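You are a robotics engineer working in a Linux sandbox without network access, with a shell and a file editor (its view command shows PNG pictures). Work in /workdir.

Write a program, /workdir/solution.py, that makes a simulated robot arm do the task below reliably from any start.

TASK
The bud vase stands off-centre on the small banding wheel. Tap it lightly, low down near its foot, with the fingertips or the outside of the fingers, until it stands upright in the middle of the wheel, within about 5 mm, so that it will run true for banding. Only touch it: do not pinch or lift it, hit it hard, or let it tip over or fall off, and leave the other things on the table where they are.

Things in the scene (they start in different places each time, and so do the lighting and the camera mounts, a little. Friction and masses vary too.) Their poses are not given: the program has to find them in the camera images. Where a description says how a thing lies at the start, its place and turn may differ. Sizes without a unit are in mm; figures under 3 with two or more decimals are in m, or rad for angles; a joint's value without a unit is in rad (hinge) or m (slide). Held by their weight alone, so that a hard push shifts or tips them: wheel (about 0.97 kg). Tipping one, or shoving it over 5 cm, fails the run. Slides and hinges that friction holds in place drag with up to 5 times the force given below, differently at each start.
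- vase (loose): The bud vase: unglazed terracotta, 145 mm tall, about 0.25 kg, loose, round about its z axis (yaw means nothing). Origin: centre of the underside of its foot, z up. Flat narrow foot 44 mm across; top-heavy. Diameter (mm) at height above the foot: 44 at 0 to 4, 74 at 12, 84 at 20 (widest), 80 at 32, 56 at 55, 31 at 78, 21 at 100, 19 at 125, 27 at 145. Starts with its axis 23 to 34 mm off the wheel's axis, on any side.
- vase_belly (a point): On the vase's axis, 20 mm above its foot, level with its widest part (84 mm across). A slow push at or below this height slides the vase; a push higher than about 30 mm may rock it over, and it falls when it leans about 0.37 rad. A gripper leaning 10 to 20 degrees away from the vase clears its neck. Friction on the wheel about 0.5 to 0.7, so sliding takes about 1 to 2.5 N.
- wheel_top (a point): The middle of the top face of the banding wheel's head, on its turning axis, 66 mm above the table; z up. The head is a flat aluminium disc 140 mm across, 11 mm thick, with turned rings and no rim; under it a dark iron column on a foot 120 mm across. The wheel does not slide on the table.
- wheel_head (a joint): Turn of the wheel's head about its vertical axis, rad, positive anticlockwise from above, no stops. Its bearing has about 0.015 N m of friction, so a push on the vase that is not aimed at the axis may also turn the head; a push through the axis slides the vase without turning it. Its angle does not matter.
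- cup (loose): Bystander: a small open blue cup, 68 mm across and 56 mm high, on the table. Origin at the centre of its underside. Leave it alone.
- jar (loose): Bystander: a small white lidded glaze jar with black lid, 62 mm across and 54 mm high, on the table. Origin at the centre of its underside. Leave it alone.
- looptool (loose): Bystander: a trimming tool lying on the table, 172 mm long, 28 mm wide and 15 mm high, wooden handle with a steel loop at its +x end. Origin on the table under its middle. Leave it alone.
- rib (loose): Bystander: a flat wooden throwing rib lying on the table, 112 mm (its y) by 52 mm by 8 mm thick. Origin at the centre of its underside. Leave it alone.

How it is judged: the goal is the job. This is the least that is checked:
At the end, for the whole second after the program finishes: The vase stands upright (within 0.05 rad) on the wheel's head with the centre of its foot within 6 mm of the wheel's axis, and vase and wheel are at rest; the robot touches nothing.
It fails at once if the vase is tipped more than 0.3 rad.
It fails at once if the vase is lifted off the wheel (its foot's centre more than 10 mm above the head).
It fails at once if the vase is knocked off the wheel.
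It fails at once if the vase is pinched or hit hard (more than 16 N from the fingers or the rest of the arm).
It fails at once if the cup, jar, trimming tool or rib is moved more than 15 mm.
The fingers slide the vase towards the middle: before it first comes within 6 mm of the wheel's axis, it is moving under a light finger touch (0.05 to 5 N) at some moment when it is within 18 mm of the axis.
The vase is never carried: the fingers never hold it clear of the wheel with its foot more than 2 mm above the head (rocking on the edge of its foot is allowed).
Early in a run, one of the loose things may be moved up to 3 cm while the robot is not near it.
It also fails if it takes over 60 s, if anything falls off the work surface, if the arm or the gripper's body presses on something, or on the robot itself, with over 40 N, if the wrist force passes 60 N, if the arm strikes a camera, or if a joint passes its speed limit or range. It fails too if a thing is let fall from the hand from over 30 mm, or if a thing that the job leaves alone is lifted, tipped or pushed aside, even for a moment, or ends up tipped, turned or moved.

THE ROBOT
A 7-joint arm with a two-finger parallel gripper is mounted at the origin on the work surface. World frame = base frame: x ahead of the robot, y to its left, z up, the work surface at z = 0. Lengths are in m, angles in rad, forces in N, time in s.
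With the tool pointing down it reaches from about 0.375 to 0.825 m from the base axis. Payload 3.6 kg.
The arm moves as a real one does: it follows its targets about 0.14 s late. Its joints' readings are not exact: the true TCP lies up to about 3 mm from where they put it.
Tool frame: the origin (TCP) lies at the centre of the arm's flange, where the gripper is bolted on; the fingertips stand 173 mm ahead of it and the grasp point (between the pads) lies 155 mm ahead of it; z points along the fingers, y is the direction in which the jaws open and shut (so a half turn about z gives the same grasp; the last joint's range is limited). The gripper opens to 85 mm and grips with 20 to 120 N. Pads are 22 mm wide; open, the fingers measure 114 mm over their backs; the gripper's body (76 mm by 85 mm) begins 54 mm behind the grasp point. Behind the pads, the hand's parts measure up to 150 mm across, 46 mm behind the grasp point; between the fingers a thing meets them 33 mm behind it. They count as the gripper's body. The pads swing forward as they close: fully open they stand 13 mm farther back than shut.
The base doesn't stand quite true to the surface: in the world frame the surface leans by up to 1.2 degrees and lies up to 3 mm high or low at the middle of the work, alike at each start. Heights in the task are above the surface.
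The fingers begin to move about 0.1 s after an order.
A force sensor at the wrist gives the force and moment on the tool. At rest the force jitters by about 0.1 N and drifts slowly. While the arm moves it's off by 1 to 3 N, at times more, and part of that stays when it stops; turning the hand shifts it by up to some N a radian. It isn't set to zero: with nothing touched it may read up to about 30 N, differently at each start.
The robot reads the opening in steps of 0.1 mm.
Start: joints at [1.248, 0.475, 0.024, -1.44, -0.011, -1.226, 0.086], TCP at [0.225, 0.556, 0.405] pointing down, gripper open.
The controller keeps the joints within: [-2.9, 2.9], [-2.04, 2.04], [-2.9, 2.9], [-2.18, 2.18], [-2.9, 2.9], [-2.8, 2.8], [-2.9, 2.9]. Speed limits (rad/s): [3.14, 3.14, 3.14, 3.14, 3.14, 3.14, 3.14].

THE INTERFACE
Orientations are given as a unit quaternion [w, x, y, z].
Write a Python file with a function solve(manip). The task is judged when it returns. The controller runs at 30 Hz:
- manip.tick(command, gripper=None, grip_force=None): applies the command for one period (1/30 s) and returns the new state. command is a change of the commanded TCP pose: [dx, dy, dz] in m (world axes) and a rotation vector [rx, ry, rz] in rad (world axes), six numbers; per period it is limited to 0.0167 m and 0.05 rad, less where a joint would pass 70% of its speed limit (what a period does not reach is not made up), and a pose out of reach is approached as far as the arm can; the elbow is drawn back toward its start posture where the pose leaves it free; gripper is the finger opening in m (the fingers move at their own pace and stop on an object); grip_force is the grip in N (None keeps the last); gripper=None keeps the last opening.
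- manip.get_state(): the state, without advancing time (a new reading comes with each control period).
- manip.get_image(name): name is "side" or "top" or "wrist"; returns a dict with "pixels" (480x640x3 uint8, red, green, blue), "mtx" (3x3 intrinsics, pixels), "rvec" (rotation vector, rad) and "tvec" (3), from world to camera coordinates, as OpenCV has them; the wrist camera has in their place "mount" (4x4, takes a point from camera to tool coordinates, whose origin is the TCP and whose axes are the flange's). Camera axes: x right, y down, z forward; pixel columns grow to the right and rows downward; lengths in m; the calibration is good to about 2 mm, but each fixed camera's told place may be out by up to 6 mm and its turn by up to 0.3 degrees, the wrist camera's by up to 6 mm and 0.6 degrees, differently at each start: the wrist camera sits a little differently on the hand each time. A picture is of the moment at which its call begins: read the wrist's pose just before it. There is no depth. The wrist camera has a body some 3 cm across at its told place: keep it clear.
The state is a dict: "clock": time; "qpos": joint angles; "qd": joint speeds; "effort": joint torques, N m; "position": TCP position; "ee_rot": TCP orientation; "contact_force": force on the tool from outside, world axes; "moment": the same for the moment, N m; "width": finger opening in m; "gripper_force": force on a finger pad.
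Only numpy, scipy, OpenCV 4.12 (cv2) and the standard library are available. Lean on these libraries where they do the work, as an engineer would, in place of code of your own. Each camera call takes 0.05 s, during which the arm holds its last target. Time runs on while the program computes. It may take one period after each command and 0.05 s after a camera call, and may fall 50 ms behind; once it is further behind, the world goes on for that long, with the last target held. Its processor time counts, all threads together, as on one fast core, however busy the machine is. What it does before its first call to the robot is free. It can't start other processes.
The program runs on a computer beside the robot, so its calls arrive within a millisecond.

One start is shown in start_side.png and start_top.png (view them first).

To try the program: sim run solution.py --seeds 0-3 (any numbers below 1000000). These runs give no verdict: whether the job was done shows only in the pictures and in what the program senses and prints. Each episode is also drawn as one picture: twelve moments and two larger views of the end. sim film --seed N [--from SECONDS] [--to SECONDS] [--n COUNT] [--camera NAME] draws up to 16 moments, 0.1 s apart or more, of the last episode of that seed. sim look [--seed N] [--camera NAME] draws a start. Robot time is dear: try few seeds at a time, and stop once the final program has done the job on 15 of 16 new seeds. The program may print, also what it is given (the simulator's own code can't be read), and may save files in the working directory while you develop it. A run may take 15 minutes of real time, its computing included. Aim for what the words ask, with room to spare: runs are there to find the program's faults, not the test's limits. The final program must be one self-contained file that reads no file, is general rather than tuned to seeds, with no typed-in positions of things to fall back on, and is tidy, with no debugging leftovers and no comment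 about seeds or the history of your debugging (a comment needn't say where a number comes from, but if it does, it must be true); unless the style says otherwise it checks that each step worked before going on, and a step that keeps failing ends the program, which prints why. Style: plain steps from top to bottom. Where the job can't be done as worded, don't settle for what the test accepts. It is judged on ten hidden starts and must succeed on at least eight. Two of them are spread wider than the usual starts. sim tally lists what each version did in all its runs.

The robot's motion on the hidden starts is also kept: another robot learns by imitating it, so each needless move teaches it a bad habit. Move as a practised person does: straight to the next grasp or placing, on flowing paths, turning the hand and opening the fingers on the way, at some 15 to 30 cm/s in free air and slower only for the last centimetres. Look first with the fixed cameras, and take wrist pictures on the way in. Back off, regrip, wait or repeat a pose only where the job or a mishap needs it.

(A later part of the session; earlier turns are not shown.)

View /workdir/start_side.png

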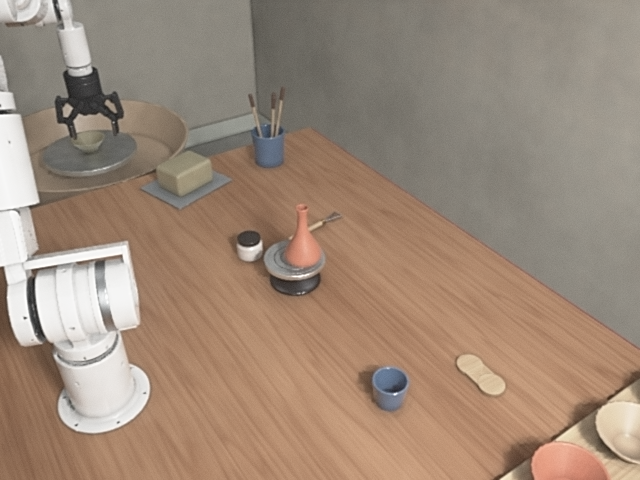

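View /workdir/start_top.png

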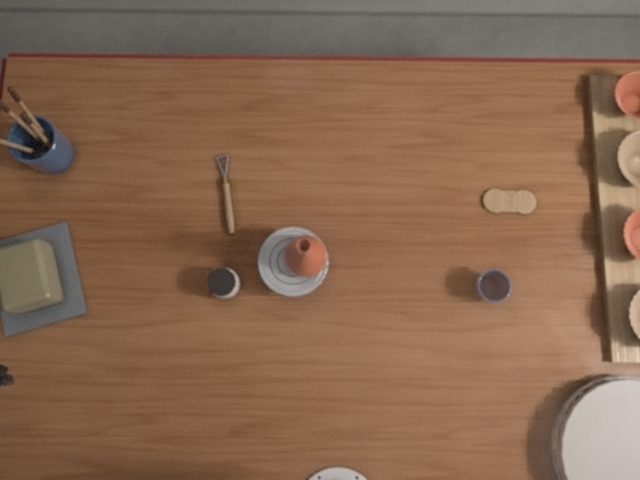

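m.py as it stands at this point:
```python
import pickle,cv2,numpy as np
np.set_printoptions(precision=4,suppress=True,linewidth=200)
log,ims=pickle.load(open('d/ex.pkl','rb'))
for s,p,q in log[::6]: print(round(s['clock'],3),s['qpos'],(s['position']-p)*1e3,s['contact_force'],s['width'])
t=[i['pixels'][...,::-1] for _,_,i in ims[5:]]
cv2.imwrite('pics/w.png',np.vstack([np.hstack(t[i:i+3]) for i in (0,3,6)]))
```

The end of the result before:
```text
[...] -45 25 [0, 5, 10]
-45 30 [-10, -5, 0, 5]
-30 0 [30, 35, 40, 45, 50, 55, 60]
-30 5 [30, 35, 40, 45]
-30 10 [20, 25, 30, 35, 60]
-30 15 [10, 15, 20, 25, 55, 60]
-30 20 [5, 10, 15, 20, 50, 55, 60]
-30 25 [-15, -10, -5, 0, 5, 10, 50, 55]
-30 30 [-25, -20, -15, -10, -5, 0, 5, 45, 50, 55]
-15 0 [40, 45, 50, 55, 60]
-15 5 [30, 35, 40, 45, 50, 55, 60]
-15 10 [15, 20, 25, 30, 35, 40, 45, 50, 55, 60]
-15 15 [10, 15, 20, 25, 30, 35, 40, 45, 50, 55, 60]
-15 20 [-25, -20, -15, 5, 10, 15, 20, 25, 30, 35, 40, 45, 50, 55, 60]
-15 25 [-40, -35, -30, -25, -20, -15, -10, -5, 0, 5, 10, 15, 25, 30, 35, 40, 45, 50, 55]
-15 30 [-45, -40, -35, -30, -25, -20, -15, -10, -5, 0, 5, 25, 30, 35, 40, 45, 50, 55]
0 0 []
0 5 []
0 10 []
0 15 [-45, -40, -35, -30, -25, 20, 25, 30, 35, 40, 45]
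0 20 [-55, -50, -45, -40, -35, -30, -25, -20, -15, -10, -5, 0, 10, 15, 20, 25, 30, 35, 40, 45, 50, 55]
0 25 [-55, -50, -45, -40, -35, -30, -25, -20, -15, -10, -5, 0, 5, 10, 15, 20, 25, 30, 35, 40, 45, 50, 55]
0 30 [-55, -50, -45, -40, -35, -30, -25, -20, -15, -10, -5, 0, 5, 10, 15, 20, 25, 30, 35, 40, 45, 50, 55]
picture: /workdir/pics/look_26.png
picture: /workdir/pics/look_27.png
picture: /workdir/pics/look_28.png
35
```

```bash
cd /workdir; python3 - <<'E'
import cv2,numpy as np
t=[]
for k in range(24):
    im=cv2.imread(f'pics/look_{k+5}.png');h,w=im.shape[:2];im=cv2.resize(im,(640,480))[110:360,190:490].copy()
    cv2.putText(im,str(k+10),(5,25),0,.8,(0,255,255),2);t.append(im)
cv2.imwrite('pics/w.png',np.vstack([np.hstack(t[i:i+6]) for i in range(0,24,6)]))
E
```

View /workdir/pics/w.png

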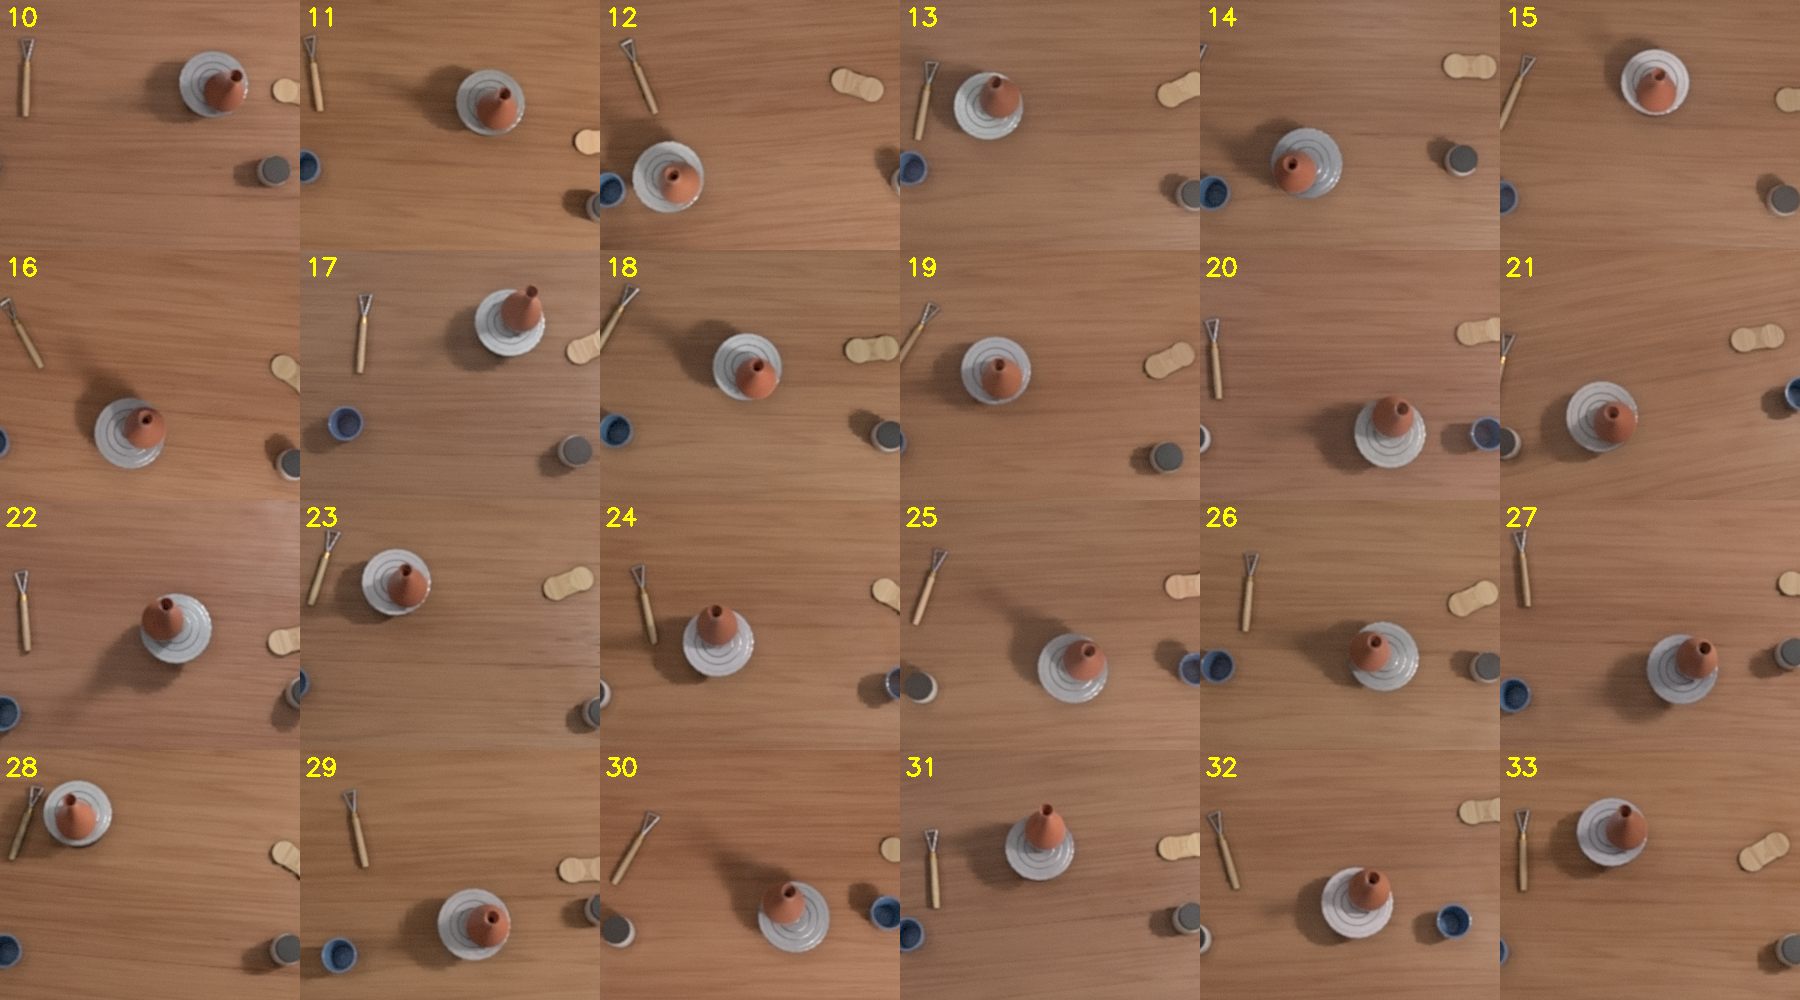

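```bash
cd /workdir; cat > go.sh <<'E'
cat solution.py hook.py > dbg.py; sim run dbg.py --seeds $1 | tee last.txt | grep -v drawn; python3 an.py $2 $(grep -o 'd/r[0-9]*' last.txt | cut -c4-)
E
bash go.sh 14,19,17,20,29 v
```

View /workdir/pics/w.png

```text
seed 14: ran (7.28 s)
  peaks (forces smoothed over 0.04 s; joint_speed as a share of its limit): {'wrist_N': 1.49, 'joint_speed': 0.42}
  printed:
    The vase stands 0.9 mm from the wheel's axis.
    d/r9535.pkl [('plan', 0, [0.0, 25.0, -10.0]), ('push', 3.0, [0.0, 25.0, -10.0])] t 5.8
seed 19: ran (11.87 s)
  peaks (forces smoothed over 0.04 s; joint_speed as a share of its limit): {'wrist_N': 2.25, 'joint_speed': 0.67}
  printed:
    The vase stands 6.2 mm from the wheel's axis.
    The vase stands 1.8 mm from the wheel's axis.
    d/r1969.pkl [('plan', 0, [0.0, 20.0, 10.0]), ('push', 3.1, [0.0, 20.0, 10.0]), ('plan', 5.9, [0.0, 25.0, 0.0]), ('push', 8.4, [0.0, 25.0, 0.0])] t 10.4
seed 17: ran (8.82 s)
  peaks (forces smoothed over 0.04 s; joint_speed as a share of its limit): {'wrist_N': 1.77, 'joint_speed': 0.37}
  printed:
    The vase stands 2.6 mm from the wheel's axis.
    d/r1321.pkl [('plan', 0, [-15.0, 25.0, 0.0]), ('push', 4.7, [-15.0, 25.0, 0.0])] t 7.4
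seed 20: ran (8.07 s)
  peaks (forces smoothed over 0.04 s; joint_speed as a share of its limit): {'wrist_N': 2.02, 'joint_speed': 0.41}
  printed:
    The vase stands 2.9 mm from the wheel's axis.
    d/r3837.pkl [('plan', 0, [-30.0, 10.0, 30.0]), ('push', 3.7, [-30.0, 10.0, 30.0])] t 6.6
seed 29: ran (8.3 s)
  peaks (forces smoothed over 0.04 s; joint_speed as a share of its limit): {'wrist_N': 1.88, 'joint_speed': 0.34}
  printed:
    The vase stands 1.4 mm from the wheel's axis.
    d/r1176.pkl [('plan', 0, [0.0, 25.0, 0.0]), ('push', 4.1, [0.0, 25.0, 0.0])] t 6.8
5 run
import 0.4255259037017822 395
===== 9535
q range [1.09, 0.33, -0.61, -2.02, -0.19, -1.23, 0.09] [1.52, 0.66, 0.03, -1.44, -0.01, -0.72, 1.71] bearing -50 ev [('plan', 0), ('push', 2.95), ('pushed', 4.93)] maxdt 0.083
 0.00 top wheel [451.7  80.6  66.2] off [-28.5  -0.8] tip-stance [-432.6  133.9  147. ] F [0.9 0.2 0.4]
 0.97 top wheel [451.7  80.6  66.3] off [-28.4  -0.9] tip-stance [-352.2  102.7  131. ] F [-0.   0.4  0.3]
 2.28 wr  wheel [457.7  73.2  64.5] off [-29.9  -0.5] tip-stance [-105.5   14.4   53.1] F [-0.2 -0.1  1. ]
 2.70 wr  wheel [456.6  72.6  63.7] off [-29.7  -0. ] tip-stance [-37.2   1.5  18.4] F [0.8 0.3 0.5]
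 3.12 wr  wheel [456.2  72.6  63.6] off [-29.5   0.1] tip-stance [-10.2  -1.4  -0.9] F [ 0.8  0.6 -0.2]
 3.33 wr  wheel [456.2  72.5  63.4] off [-29.4   0.2] tip-stance [-5.7 -1.7 -1.8] F [0.6 0.4 0.5]
 3.55 wr  wheel [456.2  72.6  63.2] off [-29.5   0. ] tip-stance [-0.8 -1.5 -1.4] F [0.6 0.5 0. ]
 3.77 wr  wheel [456.1  72.6  63.2] off [-25.8   0.3] tip-stance [ 0.2 -0.3 -1. ] F [0.2 0.3 0.1]
 3.98 wr  wheel [456.1  72.5  63.2] off [-20.6   0.4] tip-stance [ 0.2  0.1 -0.9] F [-0.2  0.5  0.3]
 4.20 wr  wheel [456.   72.5  63.4] off [-14.6   0.4] tip-stance [ 0.2  0.3 -0.6] F [-0.   0.4 -0.2]
 4.42 wr  wheel [456.   72.5  63.4] off [-9.6  0.5] tip-stance [0.1 0.5 0. ] F [-0.1  0.7 -0.3]
 4.63 wr  wheel [455.9  72.4  63.3] off [-5.1  0.7] tip-stance [0.3 1.  0.3] F [-0.2  0.1  0. ]
 4.85 wr  wheel [455.8  72.4  63.2] off [-1.5  0.7] tip-stance [0.3 2.4 1.3] F [0.  0.5 0. ]
 5.83 wr  wheel [456.   72.5  63.2] off [0.7 0.6] tip-stance [-20.    2.5  39.2] F [0.9 0.1 0.4]
end top [0.8 0.3]
end side [-0.   3.1]
speed [0, 1, 3, 6, 8, 9, 11, 13, 15, 17, 19, 19, 20, 15, 19, 23, 22, 21, 21, 21, 21, 21, 22, 22, 21, 22, 23, 23, 24, 23, 22, 22, 20, 19, 18, 17, 16, 14, 9, 8, 6, 4, 3, 2, 2, 2, 2, 3, 2, 2, 2, 3, 3, 3, 2, 3, 2, 2, 2, 2, 2, 1, 2, 1, 1, 1, 3, 8, 11, 12, 12, 9, 8, 6, 4, 3, 2]
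===== 1969
q range [0.07, 0.21, -0.96, -2.01, -0.01, -1.3, -1.22] [1.25, 1.1, 0.03, -1.2, 0.73, -0.44, 2.08] bearing 30 ev [('plan', 0), ('push', 3.08), ('pushed', 5.0), ('plan', 5.9), ('push', 8.38), ('pushed', 9.47)] maxdt 0.083
 0.00 top wheel [571.3 102.1  66.2] off [-23.8  -0.3] tip-stance [ -2.9 566.4 147.8] F [-0.5  0.7 -0.1]
 0.97 top wheel [571.4 102.1  66.3] off [-24.1  -0.3] tip-stance [ -7.5 445.7 135. ] F [ 1.1  1.1 -0. ]
 2.25 wr  wheel [573.3  94.6  58.2] off [-26.8  -1.8] tip-stance [-18.4 113.5  83.5] F [-0.2  0.6  0.6]
 2.67 wr  wheel [572.8  93.7  61.8] off [-25.2  -0.2] tip-stance [-24.7  20.2  39.3] F [-0.4 -1.1 -0.3]
 3.08 wr  wheel [572.1  96.2  60.1] off [-25.8   0. ] tip-stance [-13.9  -8.1   3.8] F [0. 0. 0.]
 3.30 wr  wheel [571.8  96.   60.5] off [-25.8  -0. ] tip-stance [-8.1 -4.6 -2.1] F [-0.2  1.  -0.7]
 3.52 wr  wheel [571.9  95.9  60.7] off [-25.8  -0.1] tip-stance [-4.1 -0.1 -3.2] F [-0.6  0.   0.3]
 3.73 wr  wheel [571.8  95.8  60.5] off [-25.  -0.] tip-stance [ 0.3  0.4 -2.1] F [-1.2  0.4 -0.6]
 3.95 wr  wheel [571.9  95.8  60.4] off [-20.4   0.4] tip-stance [ 0.4  0.3 -1.1] F [-0.9  0.9 -1.3]
 4.17 wr  wheel [571.8  95.7  60.3] off [-15.3   0.6] tip-stance [ 0.5 -0.4 -0.6] F [-0.7  0.5 -0.8]
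 4.38 wr  wheel [571.8  95.7  60.3] off [-10.2   1. ] tip-stance [ 0.5 -0.5 -0.3] F [-1.1  0.6 -0.7]
 4.60 wr  wheel [571.7  95.7  60.3] off [-5.3  1.4] tip-stance [ 0.4 -0.2 -0.2] F [-0.7  0.9 -0.6]
 4.82 wr  wheel [571.7  95.7  60.3] off [-0.2  2.1] tip-stance [ 0.6  0.8 -0.1] F [-1.2  0.4 -1.1]
 5.90 wr  wheel [572.1  95.3  60.4] off [3.6 5.1] tip-stance [-21.1   5.1  39.5] F [-0.5  0.9  0.1]
 6.82 wr  wheel [572.6  94.4  61.6] off [3.4 5.3] tip-stance [23.  40.3 54.4] F [ 0.  -0.1 -0.3]
 7.20 wr  wheel [571.3  94.5  62.7] off [3.7 5.2] tip-stance [59.7 66.7 60.9] F [-0.5  1.  -0.9]
 7.58 wr  wheel [569.9  93.3  63. ] off [4.1 4.9] tip-stance [92.  88.5 60.2] F [-0.6  0.5 -0.7]
 7.97 wr  wheel [569.   92.3  61.7] off [3.8 5.2] tip-stance [113.9  84.   42.7] F [-0.2 -0.3  0.3]
 8.38 wr  wheel [569.1  92.2  61.6] off [4.1 5.6] tip-stance [95.8 52.   2.1] F [-1.1  0.1 -0.4]
 8.60 wr  wheel [569.3  92.5  62. ] off [4.  5.5] tip-stance [88.4 45.3 -2.2] F [-1.3  0.2 -0.4]
 8.82 wr  wheel [569.3  92.6  61.9] off [4.  5.5] tip-stance [84.8 41.6 -1.7] F [-1.2  0.3 -0.3]
 9.03 wr  wheel [569.3  92.7  61.8] off [3.4 4.8] tip-stance [82.9 39.3 -1.2] F [-1.1  0.7 -0.1]
 9.25 wr  wheel [569.3  92.6  61.7] off [1.9 3.5] tip-stance [82.4 39.3 -0.9] F [-1.3  0.7 -0.6]
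 9.47 wr  wheel [569.4  92.5  61.6] off [0.2 1.1] tip-stance [82.2 39.8 -0.7] F [-0.6  0.5 -0.7]
10.42 wr  wheel [569.5  92.4  61.7] off [-1.4 -1.2] tip-stance [95.3 57.3 38.4] F [-1.1 -0.3 -0.4]
end top [-0.7 -1.7]
end side [-0.1 -1.4]
speed [0, 1, 3, 8, 10, 13, 15, 18, 21, 24, 27, 26, 27, 27, 28, 27, 27, 27, 27, 27, 27, 27, 27, 27, 27, 27, 27, 27, 27, 27, 27, 27, 24, 22, 23, 24, 24, 14, 13, 11, 9, 8, 5, 3, 3, 2, 2, 3, 2, 2, 2, 2, 3, 2, 2, 2, 2, 3, 2, 2, 2, 3, 3, 2, 4, 5, 6, 6, 9, 12, 13, 10, 8, 7, 6, 5, 3, 1, 1, 0, 4, 5, 6, 6, 7, 9, 10, 9, 12, 12, 13, 17, 8, 9, 13, 16, 6, 7, 10, 11, 9, 4, 6, 8, 10, 14, 18, 13, 12, 15, 10, 7, 4, 3, 2, 2, 2, 1, 1, 1, 1, 1, 1, 2, 1, 0, 2, 2, 7, 13, 12, 11, 10, 6, 5, 3, 2]
===== 1321
q range [-0.41, 0.12, -0.25, -1.76, -0.01, -1.77, -2.27] [1.25, 1.1, 0.25, -0.6, 0.36, -1.15, 0.09] bearing 129 ev [('plan', 0), ('push', 4.67), ('pushed', 6.47)] maxdt 0.083
 0.00 top wheel [648.1 -97.3  66.1] off [-24.2  -0.2] tip-stance [854.9 -76.  148.3] F [-0.2 -0.7 -0.6]
 0.97 top wheel [647.8 -97.1  66.3] off [-24.6  -0.4] tip-stance [738.  -49.7 177.7] F [-1.  -1.4 -0.3]
 1.85 top wheel [647.8 -97.   66.4] off [-24.7  -0.3] tip-stance [509.3   3.1 212. ] F [-1.3 -0.7 -1.6]
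 2.77 top None [ 647.8  -97.    66.4  597.8 -125. ]
 3.68 wr  wheel [ 655.5 -103.    62.8] off [-24.5  -0.4] tip-stance [ 39.1  47.3 155.8] F [ 1.  -1.2  0.3]
 4.10 wr  wheel [ 654.6 -102.5   61.7] off [-25.    0.2] tip-stance [-19.9  20.4  74.1] F [-0.5  0.6 -1.7]
 4.52 wr  wheel [ 653.9 -102.5   61.9] off [-25.3  -0. ] tip-stance [-19.7  -2.1  13.7] F [0.6 0.1 0. ]
 4.83 wr  wheel [ 653.8 -102.6   62.2] off [-25.5  -0. ] tip-stance [-7.6 -4.4 -6.9] F [-0.2  0.1 -0.5]
 5.05 wr  wheel [ 653.9 -102.7   62.1] off [-25.4  -0.1] tip-stance [-3.4 -3.8 -2.8] F [-0.1  0.  -0.3]
 5.27 wr  wheel [ 653.9 -102.7   62. ] off [-25.4  -0.1] tip-stance [ 0.4 -1.7 -0.7] F [ 0.2  0.3 -0.2]
 5.48 wr  wheel [ 654.  -102.8   61.9] off [-22.    0.4] tip-stance [ 0.9 -0.3 -0.4] F [-0.7  0.1 -0.2]
 5.70 wr  wheel [ 654.  -102.8   62. ] off [-16.6   0.6] tip-stance [ 0.7 -0.6 -0.4] F [-0.5  0.1 -0.7]
 5.92 wr  wheel [ 654.  -102.9   62. ] off [-10.9   0.7] tip-stance [ 0.5 -0.7 -0.1] F [-0.9  0.1 -0.7]
 6.13 wr  wheel [ 654.1 -103.    62. ] off [-5.5  1. ] tip-stance [ 0.3 -0.4 -0.1] F [-0.3  0.1 -0.7]
 6.35 wr  wheel [ 654.1 -103.    62. ] off [-1.3  1.3] tip-stance [ 0.2  0.1 -0.1] F [-0.4 -0.3 -0.8]
 7.37 wr  wheel [ 654.4 -102.7   61.8] off [1.3 2.3] tip-stance [-20.2   2.9  36.7] F [ 0.2  0.1 -0.2]
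end top [0.9 1.2]
end side [1.2 0.2]
speed [0, 1, 3, 7, 11, 13, 16, 18, 21, 24, 27, 27, 27, 27, 28, 27, 27, 27, 26, 26, 26, 26, 26, 26, 27, 29, 29, 26, 25, 25, 25, 27, 27, 27, 28, 28, 29, 28, 28, 28, 26, 27, 28, 26, 27, 27, 27, 27, 27, 27, 27, 28, 25, 27, 26, 24, 22, 17, 16, 15, 14, 13, 11, 8, 9, 4, 3, 2, 3, 2, 2, 2, 2, 3, 2, 2, 3, 2, 3, 2, 2, 2, 2, 2, 1, 2, 2, 2, 9, 9, 9, 9, 8, 5, 4, 3, 4, 3]
===== 3837
q range [0.07, 0.32, -0.08, -1.74, -0.3, -1.45, -2.37] [1.25, 0.77, 0.03, -1.44, 0.18, -1.15, 0.09] bearing 175 ev [('plan', 0), ('push', 3.67), ('pushed', 5.72)] maxdt 0.083
 0.00 top wheel [422.5 -96.7  69.3] off [-28.4   1.1] tip-stance [ 341.3 -632.8  143.9] F [-1.  -2.6 -1.2]
 0.97 top wheel [422.4 -96.6  71. ] off [-28.3   1.1] tip-stance [ 277.4 -532.2  132.3] F [-0.  -2.7  0.1]
 1.85 top wheel [422.2 -96.1  72.7] off [-28.2   1.2] tip-stance [ 158.1 -326.5  105.8] F [ 0.5 -3.5 -0.3]
 2.93 wr  wheel [426.7 -89.7  72. ] off [-26.6   0.3] tip-stance [ 18.8 -73.1  57.1] F [-0.7 -1.2  0.3]
 3.35 wr  wheel [421.1 -94.2  65.6] off [-28.6   0. ] tip-stance [-16.7 -19.8  32.6] F [ 0.2 -0.9  0.7]
 3.83 wr  None [421.1 -94.2  65.6 449.5 -96.7]
 4.05 wr  None [421.1 -94.2  65.6 449.5 -96.7]
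 4.27 wr  wheel [420.1 -93.9  65.3] off [-29.1   0.3] tip-stance [-2.7 -0.6 -0.3] F [ 0.1 -0.1  0.1]
 4.48 wr  wheel [420.4 -93.9  65.5] off [-27.7   0.3] tip-stance [ 0.9 -0.5  0.2] F [-0.3 -0.8  0.4]
 4.70 wr  wheel [420.6 -93.8  65.6] off [-22.1   0.7] tip-stance [ 0.8 -0.4  0. ] F [-0.9 -0.2  0.4]
 4.92 wr  wheel [420.5 -93.7  65.2] off [-17.    1.3] tip-stance [ 0.6 -0.6  0.4] F [-0.4 -0.4  0.6]
 5.13 wr  wheel [420.7 -93.8  65.2] off [-11.5   1.5] tip-stance [ 0.5 -0.1  0.4] F [-0.8 -0.5  0.9]
 5.35 wr  wheel [420.9 -93.7  65.4] off [-6.4  1.7] tip-stance [0.4 0.7 0.1] F [-0.8  0.2  1.9]
 5.57 wr  wheel [420.9 -93.6  65.2] off [-2.7  2. ] tip-stance [ 0.5  0.8 -0.2] F [-1.  -0.8  1.8]
 6.62 wr  wheel [420.9 -93.7  65.1] off [1.6 2.4] tip-stance [-20.1   5.5  38.5] F [ 0.5 -0.5  0.3]
end top [0.7 2.4]
end side [0.1 1. ]
speed [0, 1, 3, 7, 10, 12, 15, 18, 21, 23, 26, 27, 27, 29, 27, 27, 27, 27, 27, 27, 27, 27, 26, 27, 27, 27, 25, 26, 27, 27, 28, 28, 27, 27, 27, 27, 27, 27, 27, 26, 24, 19, 19, 17, 15, 13, 12, 10, 10, 10, 8, 6, 5, 2, 2, 3, 2, 3, 2, 2, 3, 2, 3, 2, 2, 3, 2, 3, 2, 2, 2, 1, 2, 3, 2, 3, 2, 4, 7, 9, 8, 7, 9, 8, 6, 5, 3, 2]
===== 1176
q range [-0.36, 0.03, -0.44, -1.94, -0.01, -1.27, -2.29] [1.25, 0.53, 0.03, -1.44, 0.66, -0.91, 0.09] bearing 76 ev [('plan', 0), ('push', 4.12), ('pushed', 5.95)] maxdt 0.083
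 0.00 top wheel [448.5 -25.4  66.2] off [-24.8  -0.3] tip-stance [587.5 360.2 148.2] F [-0.6 -0.4 -1.6]
 0.97 top wheel [448.6 -25.4  66.3] off [-25.   -0.3] tip-stance [493.1 288.2 181.2] F [ 0.2  0.6 -1.5]
 1.85 top wheel [448.7 -25.3  66.5] off [-25.   -0.3] tip-stance [300.2 152.8 219.2] F [ 0.8 -1.4 -0.8]
 2.90 wr  wheel [450.7 -27.4  64.4] off [-25.7  -0.3] tip-stance [ 65.    9.3 196.4] F [ 0.1 -0.4 -0.3]
 3.32 wr  wheel [448.5 -26.6  62.3] off [-25.3  -0.1] tip-stance [-16.3 -22.8 126.3] F [-0.2  0.5 -0.2]
 3.73 wr  wheel [447.8 -24.9  62. ] off [-25.6  -0. ] tip-stance [-28.7 -12.2  43.5] F [ 1.   0.4 -0. ]
 4.28 wr  wheel [448.2 -25.   63.4] off [-25.8  -0.1] tip-stance [-7.4 -0.4 -3.3] F [0.7 0.2 0.8]
 4.50 wr  wheel [448.3 -25.1  63.8] off [-25.9  -0.1] tip-stance [-2.2  0.5 -4.6] F [ 0.3  0.2 -0.6]
 4.72 wr  wheel [448.4 -25.2  63.8] off [-25.4  -0.2] tip-stance [ 1.   0.1 -2.2] F [-1.1 -0.2 -1.3]
 4.93 wr  wheel [448.4 -25.2  63.7] off [-21.6  -0.3] tip-stance [ 1.2 -0.  -0.7] F [-0.6  0.1 -0.4]
 5.15 wr  wheel [448.5 -25.2  63.7] off [-16.6  -0.4] tip-stance [ 1.2 -0.1 -0.3] F [-0.2 -0.1 -0.9]
 5.37 wr  wheel [448.5 -25.3  63.7] off [-11.   -0.5] tip-stance [ 1.  -0.1 -0.1] F [-0.2  0.4 -0.9]
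 5.58 wr  wheel [448.6 -25.4  63.7] off [-5.8 -0.7] tip-stance [ 0.9 -0.2 -0. ] F [-0.6 -0.2 -0.7]
 5.80 wr  wheel [448.5 -25.5  63.7] off [-1.8 -0.6] tip-stance [ 1.1 -0.4 -0.2] F [-0.3  0.1 -0.6]
 6.85 wr  wheel [448.5 -25.4  63.5] off [ 1.1 -0.9] tip-stance [-20.3  -2.3  39.2] F [0.7 0.3 0.1]
end top [ 0.8 -1.3]
end side [ 1.1 -2.4]
speed [0, 1, 3, 7, 11, 13, 15, 18, 21, 24, 27, 27, 27, 26, 28, 27, 27, 27, 27, 27, 27, 27, 27, 26, 26, 28, 28, 27, 27, 27, 26, 26, 26, 25, 25, 27, 27, 27, 28, 29, 29, 30, 27, 28, 27, 26, 20, 22, 21, 19, 17, 15, 12, 12, 11, 9, 6, 4, 4, 2, 2, 2, 2, 2, 2, 2, 3, 2, 3, 2, 2, 3, 2, 2, 2, 2, 2, 1, 2, 1, 3, 5, 8, 12, 10, 10, 8, 7, 5, 3, 2]
```

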